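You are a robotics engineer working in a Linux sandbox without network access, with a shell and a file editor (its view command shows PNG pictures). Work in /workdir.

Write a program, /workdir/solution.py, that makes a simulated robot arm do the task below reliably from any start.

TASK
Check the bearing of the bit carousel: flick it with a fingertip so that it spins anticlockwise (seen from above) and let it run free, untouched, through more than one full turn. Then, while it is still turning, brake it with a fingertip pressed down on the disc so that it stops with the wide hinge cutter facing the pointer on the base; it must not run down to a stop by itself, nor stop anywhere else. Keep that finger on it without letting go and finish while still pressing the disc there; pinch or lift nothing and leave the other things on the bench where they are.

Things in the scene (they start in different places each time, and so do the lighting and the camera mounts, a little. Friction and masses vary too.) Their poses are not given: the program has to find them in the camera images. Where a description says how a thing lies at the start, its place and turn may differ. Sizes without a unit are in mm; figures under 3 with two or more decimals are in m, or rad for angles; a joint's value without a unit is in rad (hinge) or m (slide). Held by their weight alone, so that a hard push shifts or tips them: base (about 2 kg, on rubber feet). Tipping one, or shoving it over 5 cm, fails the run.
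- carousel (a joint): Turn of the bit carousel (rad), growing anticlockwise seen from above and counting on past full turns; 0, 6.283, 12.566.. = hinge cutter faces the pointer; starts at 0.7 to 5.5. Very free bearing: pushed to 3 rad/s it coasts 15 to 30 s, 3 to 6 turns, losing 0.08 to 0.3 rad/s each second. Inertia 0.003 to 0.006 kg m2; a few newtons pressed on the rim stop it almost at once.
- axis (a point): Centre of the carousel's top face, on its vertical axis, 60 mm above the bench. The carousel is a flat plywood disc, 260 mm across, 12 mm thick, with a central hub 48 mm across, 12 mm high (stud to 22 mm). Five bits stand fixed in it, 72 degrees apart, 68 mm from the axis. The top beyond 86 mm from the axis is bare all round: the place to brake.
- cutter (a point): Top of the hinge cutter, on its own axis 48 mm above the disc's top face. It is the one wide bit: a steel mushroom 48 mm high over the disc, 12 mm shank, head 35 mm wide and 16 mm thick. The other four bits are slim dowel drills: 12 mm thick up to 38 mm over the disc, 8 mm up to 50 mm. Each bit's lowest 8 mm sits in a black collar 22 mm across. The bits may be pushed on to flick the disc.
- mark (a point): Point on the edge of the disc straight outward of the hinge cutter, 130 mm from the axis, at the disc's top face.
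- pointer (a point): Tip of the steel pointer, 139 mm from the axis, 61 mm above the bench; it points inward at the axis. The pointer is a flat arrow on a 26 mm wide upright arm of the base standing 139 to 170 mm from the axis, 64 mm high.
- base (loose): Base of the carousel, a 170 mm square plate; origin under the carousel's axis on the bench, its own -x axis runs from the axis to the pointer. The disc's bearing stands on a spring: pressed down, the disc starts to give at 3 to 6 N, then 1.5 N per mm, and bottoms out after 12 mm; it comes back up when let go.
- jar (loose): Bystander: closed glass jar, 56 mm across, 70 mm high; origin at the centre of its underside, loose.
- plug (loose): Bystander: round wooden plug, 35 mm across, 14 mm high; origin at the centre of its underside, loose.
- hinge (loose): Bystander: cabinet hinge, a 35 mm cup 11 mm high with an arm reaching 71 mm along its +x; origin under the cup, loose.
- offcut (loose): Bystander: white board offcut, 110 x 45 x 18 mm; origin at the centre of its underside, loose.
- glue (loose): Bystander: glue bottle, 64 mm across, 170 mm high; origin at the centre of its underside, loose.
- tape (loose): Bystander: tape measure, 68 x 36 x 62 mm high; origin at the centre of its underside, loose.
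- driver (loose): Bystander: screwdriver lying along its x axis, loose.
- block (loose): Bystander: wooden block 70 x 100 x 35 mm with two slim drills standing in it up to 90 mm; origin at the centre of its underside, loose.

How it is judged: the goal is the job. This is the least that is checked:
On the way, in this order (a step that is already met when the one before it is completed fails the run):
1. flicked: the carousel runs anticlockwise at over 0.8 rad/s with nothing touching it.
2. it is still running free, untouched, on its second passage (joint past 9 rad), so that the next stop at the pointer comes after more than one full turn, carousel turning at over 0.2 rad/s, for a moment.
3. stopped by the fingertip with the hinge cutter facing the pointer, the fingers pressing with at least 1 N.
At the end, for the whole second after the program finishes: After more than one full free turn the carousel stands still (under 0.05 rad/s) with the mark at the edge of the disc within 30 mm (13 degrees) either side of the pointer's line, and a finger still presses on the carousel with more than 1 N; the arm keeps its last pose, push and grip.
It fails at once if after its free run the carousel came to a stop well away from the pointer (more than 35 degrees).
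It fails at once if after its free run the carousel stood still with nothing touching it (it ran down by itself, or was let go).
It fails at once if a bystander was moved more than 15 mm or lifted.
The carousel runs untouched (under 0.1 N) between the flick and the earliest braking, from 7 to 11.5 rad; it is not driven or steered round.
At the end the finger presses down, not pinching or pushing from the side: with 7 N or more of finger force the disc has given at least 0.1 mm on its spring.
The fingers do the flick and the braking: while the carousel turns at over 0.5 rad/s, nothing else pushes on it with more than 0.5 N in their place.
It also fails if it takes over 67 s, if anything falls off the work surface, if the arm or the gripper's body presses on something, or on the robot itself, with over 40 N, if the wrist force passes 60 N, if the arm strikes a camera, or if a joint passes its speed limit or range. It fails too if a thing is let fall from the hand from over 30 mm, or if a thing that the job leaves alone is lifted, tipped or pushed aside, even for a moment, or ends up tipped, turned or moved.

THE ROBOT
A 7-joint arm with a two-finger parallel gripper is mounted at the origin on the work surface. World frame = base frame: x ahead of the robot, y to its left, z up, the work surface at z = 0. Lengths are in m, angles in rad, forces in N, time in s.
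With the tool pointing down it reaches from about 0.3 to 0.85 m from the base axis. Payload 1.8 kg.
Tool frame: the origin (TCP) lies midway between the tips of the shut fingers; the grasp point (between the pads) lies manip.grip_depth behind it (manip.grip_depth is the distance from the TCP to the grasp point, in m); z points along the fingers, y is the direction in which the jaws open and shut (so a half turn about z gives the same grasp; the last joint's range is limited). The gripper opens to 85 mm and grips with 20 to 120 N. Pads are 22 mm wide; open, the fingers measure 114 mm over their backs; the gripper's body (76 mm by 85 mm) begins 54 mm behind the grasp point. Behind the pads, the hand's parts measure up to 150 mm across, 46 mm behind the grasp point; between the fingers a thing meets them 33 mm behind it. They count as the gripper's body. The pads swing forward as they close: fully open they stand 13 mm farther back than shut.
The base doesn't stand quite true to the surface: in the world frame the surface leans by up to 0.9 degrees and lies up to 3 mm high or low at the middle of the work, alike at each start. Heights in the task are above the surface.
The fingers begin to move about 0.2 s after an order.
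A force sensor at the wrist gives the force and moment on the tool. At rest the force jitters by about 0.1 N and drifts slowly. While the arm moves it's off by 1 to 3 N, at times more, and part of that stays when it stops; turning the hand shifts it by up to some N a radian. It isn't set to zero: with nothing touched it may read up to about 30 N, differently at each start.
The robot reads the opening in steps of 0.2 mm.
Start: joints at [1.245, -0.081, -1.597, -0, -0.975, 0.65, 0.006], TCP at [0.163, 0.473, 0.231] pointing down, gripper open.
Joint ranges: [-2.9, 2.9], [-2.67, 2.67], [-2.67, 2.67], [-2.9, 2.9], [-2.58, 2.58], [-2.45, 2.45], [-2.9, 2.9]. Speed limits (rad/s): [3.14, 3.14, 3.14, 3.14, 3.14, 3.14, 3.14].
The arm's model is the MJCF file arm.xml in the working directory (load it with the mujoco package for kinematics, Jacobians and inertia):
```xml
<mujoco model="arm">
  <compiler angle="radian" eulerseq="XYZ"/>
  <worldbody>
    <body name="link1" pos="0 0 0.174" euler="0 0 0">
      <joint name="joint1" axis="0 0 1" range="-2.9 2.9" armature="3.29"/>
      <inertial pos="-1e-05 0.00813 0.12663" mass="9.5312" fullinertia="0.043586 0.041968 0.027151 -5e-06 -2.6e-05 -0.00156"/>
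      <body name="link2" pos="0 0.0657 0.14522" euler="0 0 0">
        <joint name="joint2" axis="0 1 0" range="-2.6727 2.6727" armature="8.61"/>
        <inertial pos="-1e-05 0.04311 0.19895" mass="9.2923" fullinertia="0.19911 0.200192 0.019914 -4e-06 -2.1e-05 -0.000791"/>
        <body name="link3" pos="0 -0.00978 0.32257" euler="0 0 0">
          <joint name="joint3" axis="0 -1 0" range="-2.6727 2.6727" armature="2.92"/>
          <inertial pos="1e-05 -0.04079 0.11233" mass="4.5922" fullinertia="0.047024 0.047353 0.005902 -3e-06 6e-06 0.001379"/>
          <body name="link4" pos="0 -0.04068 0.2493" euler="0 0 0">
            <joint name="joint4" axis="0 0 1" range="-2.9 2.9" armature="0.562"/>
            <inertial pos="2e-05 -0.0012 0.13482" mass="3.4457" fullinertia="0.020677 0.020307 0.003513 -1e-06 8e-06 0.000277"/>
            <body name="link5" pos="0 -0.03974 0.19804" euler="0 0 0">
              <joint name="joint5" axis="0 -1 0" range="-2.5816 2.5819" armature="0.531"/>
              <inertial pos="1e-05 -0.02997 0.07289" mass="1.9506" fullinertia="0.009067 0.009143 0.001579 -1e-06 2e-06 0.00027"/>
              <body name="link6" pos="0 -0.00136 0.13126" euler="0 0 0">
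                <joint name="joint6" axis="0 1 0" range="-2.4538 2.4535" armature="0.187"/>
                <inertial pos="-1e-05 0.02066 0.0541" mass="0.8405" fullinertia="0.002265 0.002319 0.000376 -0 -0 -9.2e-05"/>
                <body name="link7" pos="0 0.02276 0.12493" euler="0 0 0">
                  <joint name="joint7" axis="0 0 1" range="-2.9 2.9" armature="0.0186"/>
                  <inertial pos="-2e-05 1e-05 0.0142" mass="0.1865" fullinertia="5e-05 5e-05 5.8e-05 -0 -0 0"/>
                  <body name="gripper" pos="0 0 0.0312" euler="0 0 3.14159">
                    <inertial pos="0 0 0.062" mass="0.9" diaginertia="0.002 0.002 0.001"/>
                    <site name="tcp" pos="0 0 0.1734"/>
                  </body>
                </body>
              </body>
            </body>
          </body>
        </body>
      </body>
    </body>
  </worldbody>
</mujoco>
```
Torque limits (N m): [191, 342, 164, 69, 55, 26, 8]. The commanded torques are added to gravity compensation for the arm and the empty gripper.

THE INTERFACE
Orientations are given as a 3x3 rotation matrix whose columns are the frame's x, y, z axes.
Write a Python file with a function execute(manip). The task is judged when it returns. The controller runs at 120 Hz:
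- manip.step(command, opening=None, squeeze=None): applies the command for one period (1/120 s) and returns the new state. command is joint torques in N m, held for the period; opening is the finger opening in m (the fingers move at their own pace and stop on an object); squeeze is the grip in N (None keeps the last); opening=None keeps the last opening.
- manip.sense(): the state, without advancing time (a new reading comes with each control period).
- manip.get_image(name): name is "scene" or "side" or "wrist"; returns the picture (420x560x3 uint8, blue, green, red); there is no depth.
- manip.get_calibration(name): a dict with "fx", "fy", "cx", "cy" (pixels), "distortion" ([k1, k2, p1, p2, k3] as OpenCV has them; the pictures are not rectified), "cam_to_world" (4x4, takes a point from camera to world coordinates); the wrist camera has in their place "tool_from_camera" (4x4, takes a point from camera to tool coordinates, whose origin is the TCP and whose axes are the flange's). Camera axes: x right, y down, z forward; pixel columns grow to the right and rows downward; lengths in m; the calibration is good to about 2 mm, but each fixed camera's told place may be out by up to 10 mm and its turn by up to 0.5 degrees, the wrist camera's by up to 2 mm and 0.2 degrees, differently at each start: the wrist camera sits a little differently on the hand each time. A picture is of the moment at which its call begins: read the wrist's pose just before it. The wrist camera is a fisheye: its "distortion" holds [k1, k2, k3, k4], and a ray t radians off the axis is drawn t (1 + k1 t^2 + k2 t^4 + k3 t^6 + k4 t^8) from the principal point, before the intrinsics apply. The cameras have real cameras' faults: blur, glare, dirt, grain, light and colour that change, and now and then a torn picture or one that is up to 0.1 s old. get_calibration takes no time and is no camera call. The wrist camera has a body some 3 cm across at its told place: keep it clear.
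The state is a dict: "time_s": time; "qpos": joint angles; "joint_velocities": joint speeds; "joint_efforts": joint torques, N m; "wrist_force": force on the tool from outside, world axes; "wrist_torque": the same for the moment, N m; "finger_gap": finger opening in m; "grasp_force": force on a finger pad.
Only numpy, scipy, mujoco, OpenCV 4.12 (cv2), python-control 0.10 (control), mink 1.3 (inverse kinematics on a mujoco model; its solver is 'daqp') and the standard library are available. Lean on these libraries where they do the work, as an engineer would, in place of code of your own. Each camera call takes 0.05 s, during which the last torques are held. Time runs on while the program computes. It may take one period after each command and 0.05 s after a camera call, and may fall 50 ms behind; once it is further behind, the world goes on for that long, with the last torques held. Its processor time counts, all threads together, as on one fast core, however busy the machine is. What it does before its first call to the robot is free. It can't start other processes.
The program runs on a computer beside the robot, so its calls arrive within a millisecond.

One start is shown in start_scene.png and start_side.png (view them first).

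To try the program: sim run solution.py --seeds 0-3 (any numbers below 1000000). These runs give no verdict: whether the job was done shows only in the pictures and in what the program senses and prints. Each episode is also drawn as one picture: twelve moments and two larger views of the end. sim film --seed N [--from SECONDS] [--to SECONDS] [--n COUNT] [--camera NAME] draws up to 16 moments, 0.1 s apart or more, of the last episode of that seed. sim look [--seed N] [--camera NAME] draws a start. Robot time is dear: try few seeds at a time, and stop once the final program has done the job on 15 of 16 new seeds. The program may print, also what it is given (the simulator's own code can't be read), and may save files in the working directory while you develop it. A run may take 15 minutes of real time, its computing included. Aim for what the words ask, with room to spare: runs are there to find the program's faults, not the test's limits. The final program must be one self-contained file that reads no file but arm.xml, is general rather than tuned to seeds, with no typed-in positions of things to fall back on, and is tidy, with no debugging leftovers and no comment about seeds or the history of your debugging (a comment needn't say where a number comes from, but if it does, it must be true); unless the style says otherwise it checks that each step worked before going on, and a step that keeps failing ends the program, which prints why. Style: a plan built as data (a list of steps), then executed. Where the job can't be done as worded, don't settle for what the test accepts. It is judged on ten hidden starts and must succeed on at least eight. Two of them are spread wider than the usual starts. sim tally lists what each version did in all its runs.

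View /workdir/start_scene.png

View /workdir/start_side.png

```bash
cd /workdir; ls -la; sim --help; nproc; python -V; cat arm.xml | head -5
```

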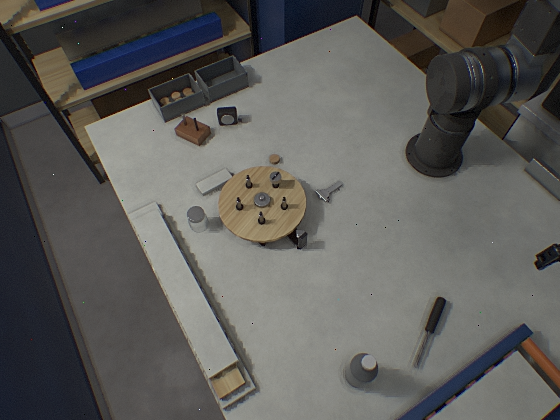

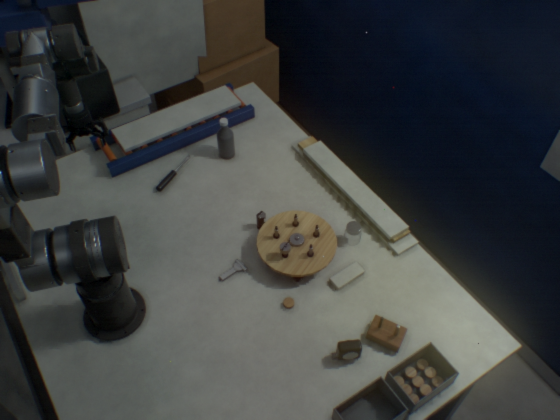

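```text
total 612
drwxr-xr-x  3 agent agent   4096 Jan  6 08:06 .
drwxr-xr-x 23 root  root    4096 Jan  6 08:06 ..
-rw-r--r--  1 agent agent   2429 Jan  1  1970 arm.xml
drwxr-xr-x  2 agent agent   4096 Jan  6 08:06 pics
-rw-r--r--  1 agent agent 340330 Jan  1  1970 start_scene.png
-rw-r--r--  1 agent agent 263197 Jan  1  1970 start_side.png
usage: sim [-h] {run,look,film,tally} ...

positional arguments:
  {run,look,film,tally}

options:
  -h, --help            show this help message and exit
4
Python 3.13.15
<mujoco model="arm">
  <compiler angle="radian" eulerseq="XYZ"/>
  <worldbody>
    <body name="link1" pos="0 0 0.174" euler="0 0 0">
      <joint name="joint1" axis="0 0 1" range="-2.9 2.9" armature="3.29"/>
```

```bash
cd /workdir; sim run --help; sim look --help; sim film --help; sim tally; ls pics; for s in 1 2 3 4 5; do sim look --seed $s; done; sim look --seed 1 --camera wrist; ls pics
```

```text
usage: sim run [-h] [--seeds SEEDS] [--film] program

positional arguments:
  program

options:
  -h, --help     show this help message and exit
  --seeds SEEDS
  --film
usage: sim look [-h] [--seed SEED] [--camera CAMERA]

options:
  -h, --help       show this help message and exit
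  --seed SEED
  --camera CAMERA
usage: sim film [-h] [--seed SEED] [--from START] [--to STOP] [--n N]
                [--camera CAMERA]

options:
  -h, --help       show this help message and exit
  --seed SEED
  --from START
  --to STOP
  --n N
  --camera CAMERA
no runs yet
picture: /workdir/pics/look_1.png
picture: /workdir/pics/look_2.png
picture: /workdir/pics/look_3.png
picture: /workdir/pics/look_4.png
picture: /workdir/pics/look_5.png
picture: /workdir/pics/look_6.png
look_1.png
look_2.png
look_3.png
look_4.png
look_5.png
look_6.png
```

```bash
cd /workdir; python -c "
import cv2,numpy as np
ims=[cv2.imread(f'pics/look_{i}.png') for i in range(1,7)]
print([i.shape for i in ims])
"
```

View /workdir/pics/look_1.png

View /workdir/pics/look_6.png

```text
[(420, 560, 3), (420, 560, 3), (420, 560, 3), (420, 560, 3), (420, 560, 3), (420, 560, 3)]
```

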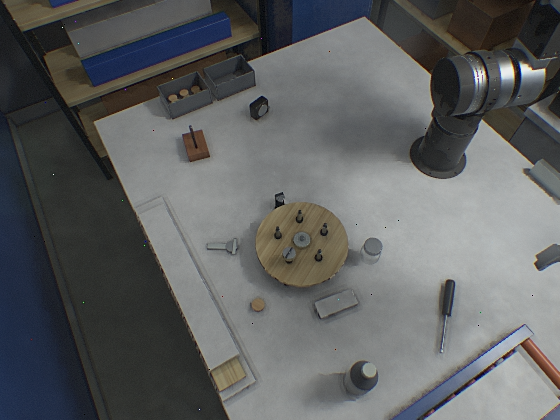

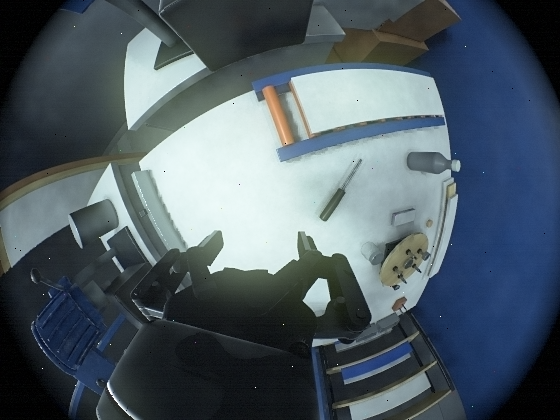

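```bash
cd /workdir; for s in 6 7 8 9 10 11 12 13; do sim look --seed $s >/dev/null; done; python -c "
import cv2,numpy as np
ims=[cv2.imread(f'pics/look_{i}.png') for i in [2,3,4,5]+list(range(7,15))]
cv2.imwrite('m.png',np.vstack([np.hstack(ims[i*3:i*3+3]) for i in range(4)]))
"
```

View /workdir/m.png

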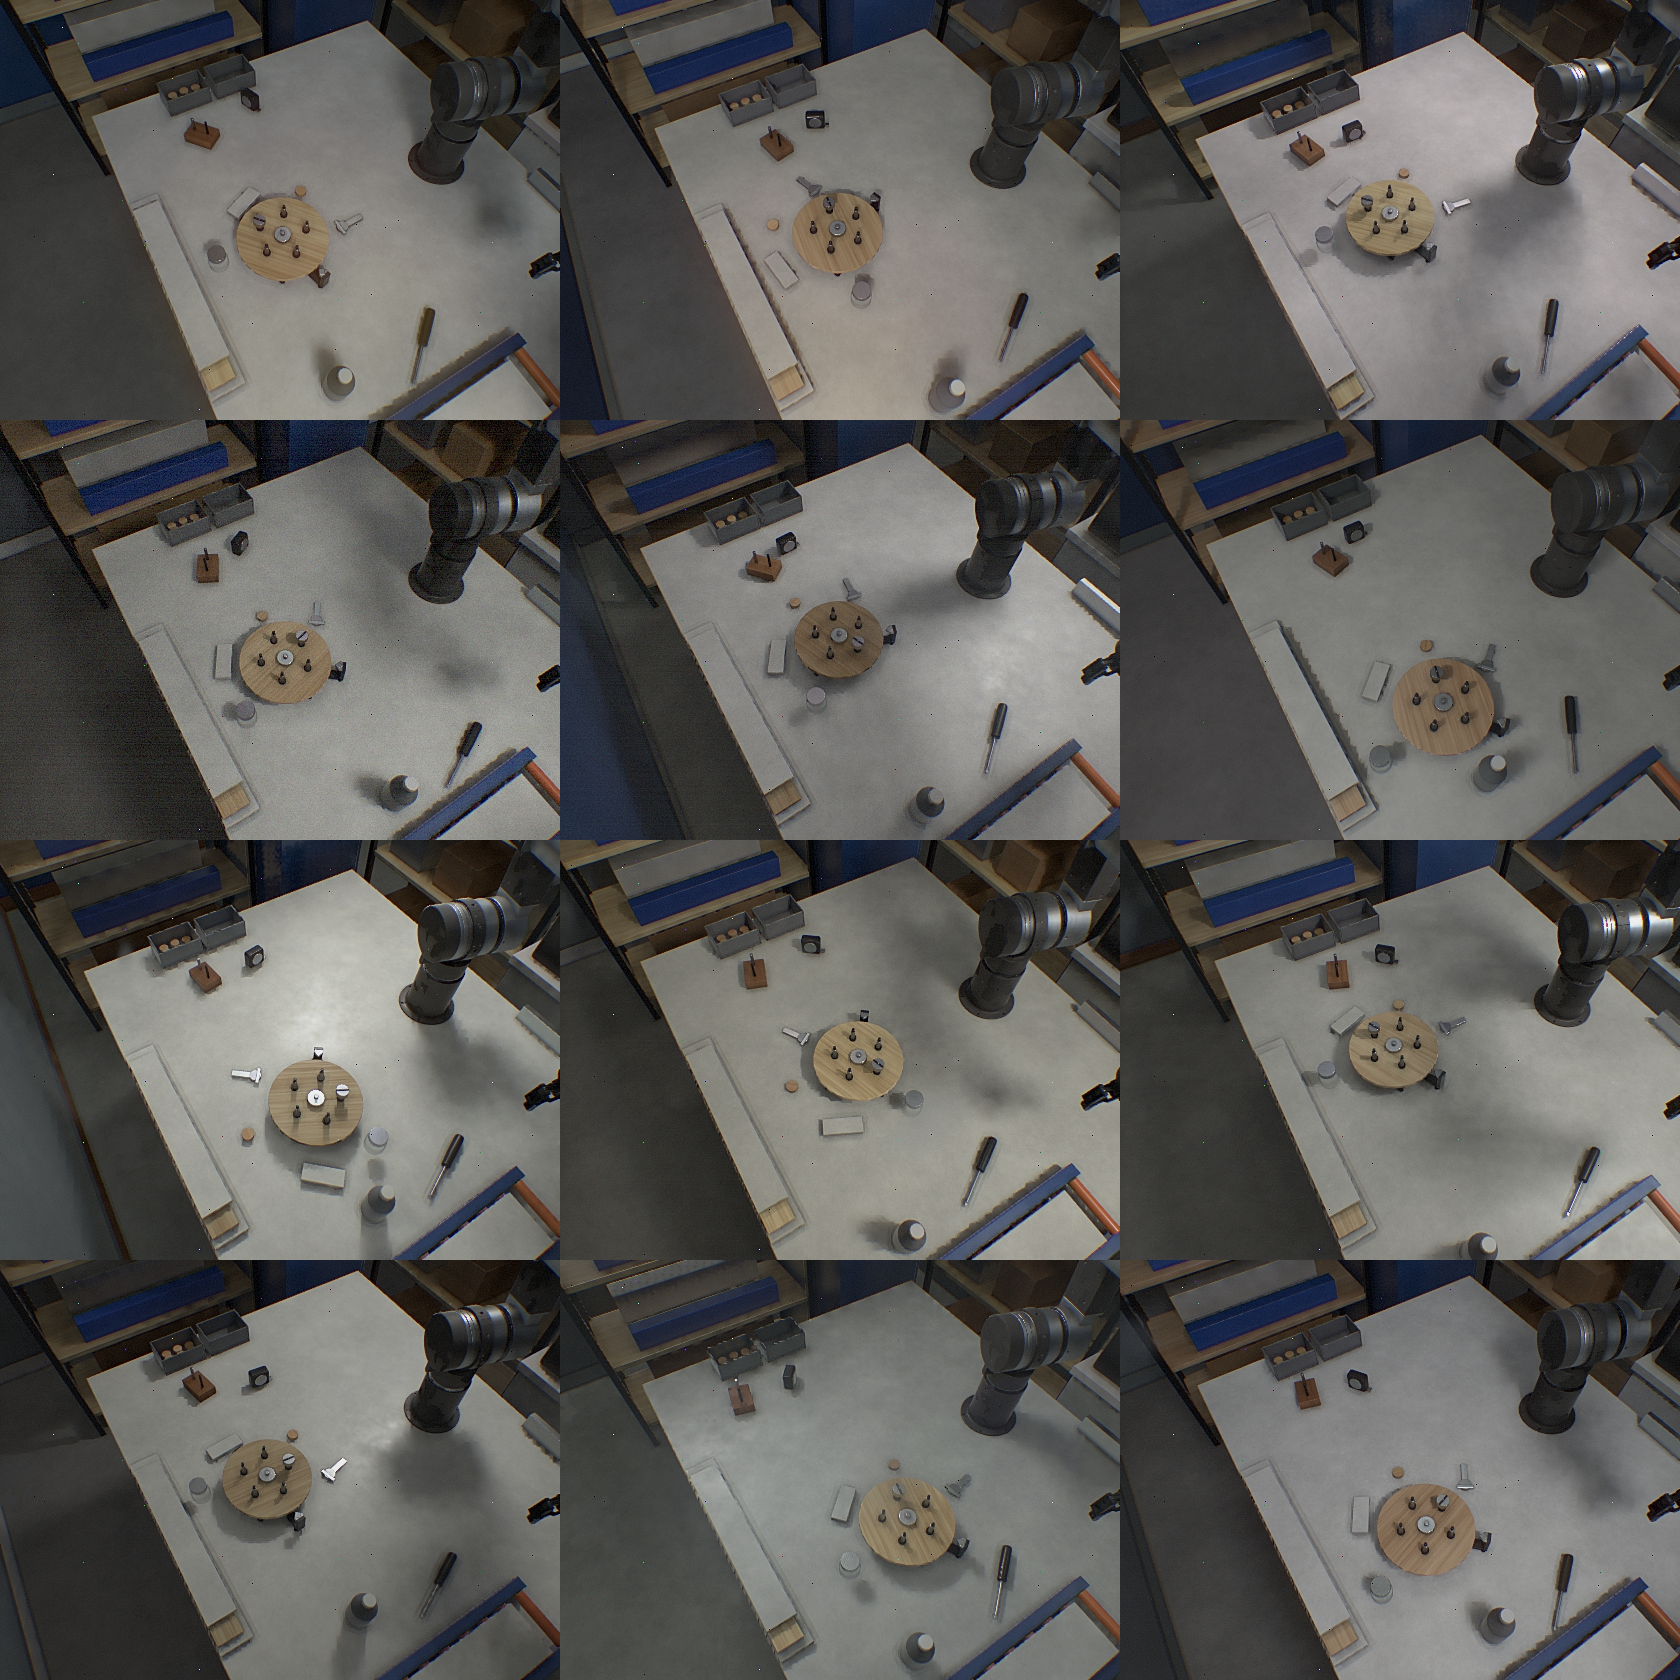

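```bash
cd /workdir; mkdir -p data; cat > grab.py <<'E'
import pickle,time,numpy as np
def execute(m):
    d={n:(m.get_image(n),m.get_calibration(n)) for n in('scene','side','wrist')}
    d['s']=m.sense(); d['gd']=m.grip_depth
    pickle.dump(d,open(f'data/g_{time.time_ns()}.pkl','wb'))
    np.set_printoptions(precision=4,suppress=True)
    print({n:d[n][1] for n in('scene','side','wrist')},d['s'],m.grip_depth)
E
time sim run grab.py --seeds 0-5 | head -60; ls data
```

```text
seed 0: ran (1.45 s)
  peaks (forces smoothed over 0.04 s; joint_speed as a share of its limit): {'wrist_N': 1.5, 'joint_speed': 0.03}
  printed:
    {'scene': {'fx': 403.42750000000007, 'fy': 403.2991666666667, 'cx': 281.775, 'cy': 209.22583333333333, 'distortion': array([ 0.0076, -0.0499, -0.0001, -0.0005,  0.0331]), 'cam_to_world': array([[-0.8374,  0.4622, -0.2919,  0.8854],
           [ 0.5464,  0.7224, -0.4237,  0.4453],
           [ 0.0151, -0.5143, -0.8575,  1.0715],
           [ 0.    ,  0.    ,  0.    ,  1.    ]])}, 'side': {'fx': 535.5583333333334, 'fy': 534.8816666666668, 'cx': 279.03333333333336, 'cy': 215.23999999999998, 'distortion': array([0., 0., 0., 0., 0.]), 'cam_to_world': array([[ 0.8394, -0.4345,  0.3266, -0.0062],
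           [-0.5432, -0.6487,  0.533 , -0.9576],
           [-0.0198, -0.6248, -0.7805,  1.4336],
           [ 0.    ,  0.    ,  0.    ,  1.    ]])}, 'wrist': {'fx': 133.4375, 'fy': 133.17499999999998, 'cx': 280.375, 'cy': 207.44375, 'distortion': array([ 0.1013, -0.0175,  0.    ,  0.    ]), 'tool_from_camera': array([[-0.0006, -0.9572, -0.2896,  0.0745],
           [ 1.    , -0.0007,  0.0003,  0.024 ],
           [-0.0005, -0.2896,  0.9572, -0.1442],
           [ 0.    ,  0.    ,  0.    ,  1.    ]])}} {'time_s': 0.15, 'qpos': array([ 1.2452, -0.0758, -1.6098,  0.0014, -0.9772,  0.6503,  0.0062]), 'joint_velocities': array([-0.0011,  0.0003, -0.0006, -0.0002, -0.    , -0.0008, -0.0008]), 'joint_efforts': array([ -0.0868, -33.3809,  37.2475,  -1.7581,   2.2025,   0.0612,
             0.0019]), 'wrist_force': array([  5.7991,  11.2775, -18.0747]), 'wrist_torque': array([ 0.2995, -0.3441, -0.118 ]), 'grasp_force': 0.0, 'finger_gap': 0.085371} 0.0187
seed 1: ran (1.45 s)
  peaks (forces smoothed over 0.04 s; joint_speed as a share of its limit): {'wrist_N': 1.5, 'joint_speed': 0.03}
  printed:
    {'scene': {'fx': 403.42750000000007, 'fy': 403.2991666666667, 'cx': 281.775, 'cy': 209.22583333333333, 'distortion': array([ 0.0076, -0.0499, -0.0001, -0.0005,  0.0331]), 'cam_to_world': array([[-0.8649,  0.4347, -0.251 ,  0.8712],
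           [ 0.5019,  0.7435, -0.442 ,  0.4673],
           [-0.0055, -0.5083, -0.8612,  1.0683],
           [ 0.    ,  0.    ,  0.    ,  1.    ]])}, 'side': {'fx': 535.5583333333334, 'fy': 534.8816666666668, 'cx': 279.03333333333336, 'cy': 215.23999999999998, 'distortion': array([0., 0., 0., 0., 0.]), 'cam_to_world': array([[ 0.8564, -0.4093,  0.3147,  0.0103],
           [-0.5162, -0.6646,  0.5403, -0.9606],
           [-0.012 , -0.6251, -0.7804,  1.4298],
           [ 0.    ,  0.    ,  0.    ,  1.    ]])}, 'wrist': {'fx': 133.4375, 'fy': 133.17499999999998, 'cx': 280.375, 'cy': 207.44375, 'distortion': array([ 0.1013, -0.0175,  0.    ,  0.    ]), 'tool_from_camera': array([[-0.0006, -0.9572, -0.2896,  0.0745],
           [ 1.    , -0.0007,  0.0003,  0.024 ],
           [-0.0005, -0.2896,  0.9572, -0.1442],
           [ 0.    ,  0.    ,  0.    ,  1.    ]])}} {'time_s': 0.15, 'qpos': array([ 1.2452, -0.0758, -1.6098,  0.0014, -0.9772,  0.6504,  0.0062]), 'joint_velocities': array([ 0.0004, -0.0018, -0.0005, -0.    ,  0.0009,  0.0006,  0.0005]), 'joint_efforts': array([ -0.0849, -33.3826,  37.2383,  -1.7591,   2.1923,   0.0761,
             0.0058]), 'wrist_force': array([ 1.5482, -9.9132, -4.2678]), 'wrist_torque': array([-0.1143,  0.033 , -0.1258]), 'grasp_force': 0.0, 'finger_gap': 0.085371} 0.0187
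seed 2: ran (1.45 s)
  peaks (forces smoothed over 0.04 s; joint_speed as a share of its limit): {'wrist_N': 1.5, 'joint_speed': 0.03}
  printed:
    {'scene': {'fx': 403.42750000000007, 'fy': 403.2991666666667, 'cx': 281.775, 'cy': 209.22583333333333, 'distortion': array([ 0.0076, -0.0499, -0.0001, -0.0005,  0.0331]), 'cam_to_world': array([[-0.8761,  0.4052, -0.2611,  0.8566],
           [ 0.4817,  0.757 , -0.4415,  0.4749],
           [ 0.0187, -0.5126, -0.8584,  1.0623],
           [ 0.    ,  0.    ,  0.    ,  1.    ]])}, 'side': {'fx': 535.5583333333334, 'fy': 534.8816666666668, 'cx': 279.03333333333336, 'cy': 215.23999999999998, 'distortion': array([0., 0., 0., 0., 0.]), 'cam_to_world': array([[ 0.8581, -0.389 ,  0.3352, -0.0035],
           [-0.5134, -0.6649,  0.5425, -0.9473],
           [ 0.0119, -0.6376, -0.7703,  1.4388],
           [ 0.    ,  0.    ,  0.    ,  1.    ]])}, 'wrist': {'fx': 133.4375, 'fy': 133.17499999999998, 'cx': 280.375, 'cy': 207.44375, 'distortion': array([ 0.1013, -0.0175,  0.    ,  0.    ]), 'tool_from_camera': array([[-0.0006, -0.9572, -0.2896,  0.0746],
           [ 1.    , -0.0007,  0.0003,  0.024 ],
           [-0.0005, -0.2896,  0.9572, -0.1442],
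           [ 0.    ,  0.    ,  0.    ,  1.    ]])}} {'time_s': 0.15, 'qpos': array([ 1.2452, -0.0758, -1.6098,  0.0014, -0.9772,  0.6503,  0.0062]), 'joint_velocities': array([-0.002 ,  0.0015,  0.0008,  0.0007, -0.0014,  0.0004, -0.0022]), 'joint_efforts': array([ -0.0866, -33.3822,  37.243 ,  -1.7607,   2.1859,   0.0729,
            -0.0027]), 'wrist_force': array([ -0.5543,  -3.8903, -15.5528]), 'wrist_torque': array([ 0.1445,  0.2133, -0.065 ]), 'grasp_force': 0.0, 'finger_gap': 0.085371} 0.0187
seed 3: ran (1.45 s)
  peaks (forces smoothed over 0.04 s; joint_speed as a share of its limit): {'wrist_N': 1.5, 'joint_speed': 0.03}
  printed:
    {'scene': {'fx': 403.42750000000007, 'fy': 403.2991666666667, 'cx': 281.775, 'cy': 209.22583333333333, 'distortion': array([ 0.0076, -0.0499, -0.0001, -0.0005,  0.0331]), 'cam_to_world': array([[-0.8689,  0.4169, -0.2668,  0.8749],
           [ 0.4949,  0.7339, -0.4652,  0.4755],
           [ 0.0019, -0.5363, -0.844 ,  1.0633],
           [ 0.    ,  0.    ,  0.    ,  1.    ]])}, 'side': {'fx': 535.5583333333334, 'fy': 534.8816666666668, 'cx': 279.03333333333336, 'cy': 215.23999999999998, 'distortion': array([0., 0., 0., 0., 0.]), 'cam_to_world': array([[ 0.8653, -0.3882,  0.317 ,  0.0111],
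           [-0.5012, -0.679 ,  0.5364, -0.9433],
           [ 0.007 , -0.623 , -0.7822,  1.4283],
           [ 0.    ,  0.    ,  0.    ,  1.    ]])}, 'wrist': {'fx': 133.4375, 'fy': 133.17499999999998, 'cx': 280.375, 'cy': 207.44375, 'distortion': array([ 0.1013, -0.0175,  0.    ,  0.    ]), 'tool_from_camera': array([[-0.0006, -0.9572, -0.2896,  0.0745],
           [ 1.    , -0.0007,  0.0003,  0.024 ],
           [-0.0005, -0.2896,  0.9572, -0.1442],
           [ 0.    ,  0.    ,  0.    ,  1.    ]])}} {'time_s': 0.15, 'qpos': array([ 1.2452, -0.0758, -1.6098,  0.0014, -0.9772,  0.6503,  0.0062]), 'joint_velocities': array([-0.0009, -0.0002,  0.0007,  0.0007,  0.0012,  0.001 ,  0.0007]), 'joint_efforts': array([ -0.0864, -33.3861,  37.2436,  -1.7586,   2.1962,   0.0588,
            -0.0093]), 'wrist_force': array([4.9752, 0.0377, 0.8429]), 'wrist_torque': array([ 0.0071, -0.0682, -0.0369]), 'grasp_force': 0.0, 'finger_gap': 0.085371} 0.0187
seed 4: ran (1.45 s)
  peaks (forces smoothed over 0.04 s; joint_speed as a share of its limit): {'wrist_N': 1.5, 'joint_speed': 0.03}
  printed:
    {'scene': {'fx': 403.42750000000007, 'fy': 403.2991666666667, 'cx': 281.775, 'cy': 209.22583333333333, 'distortion': array([ 0.0076, -0.0499, -0.0001, -0.0005,  0.0331]), 'cam_to_world': array([[-0.835 ,  0.4485, -0.3188,  0.898 ],
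g_1799222898225173601.pkl
g_1799222898321369109.pkl
g_1799222898355880294.pkl
g_1799222899001939716.pkl
g_1799222900753007699.pkl
g_1799222900767751269.pkl

real	0m5.528s
user	0m0.032s
sys	0m0.006s
```

View /workdir/m.png

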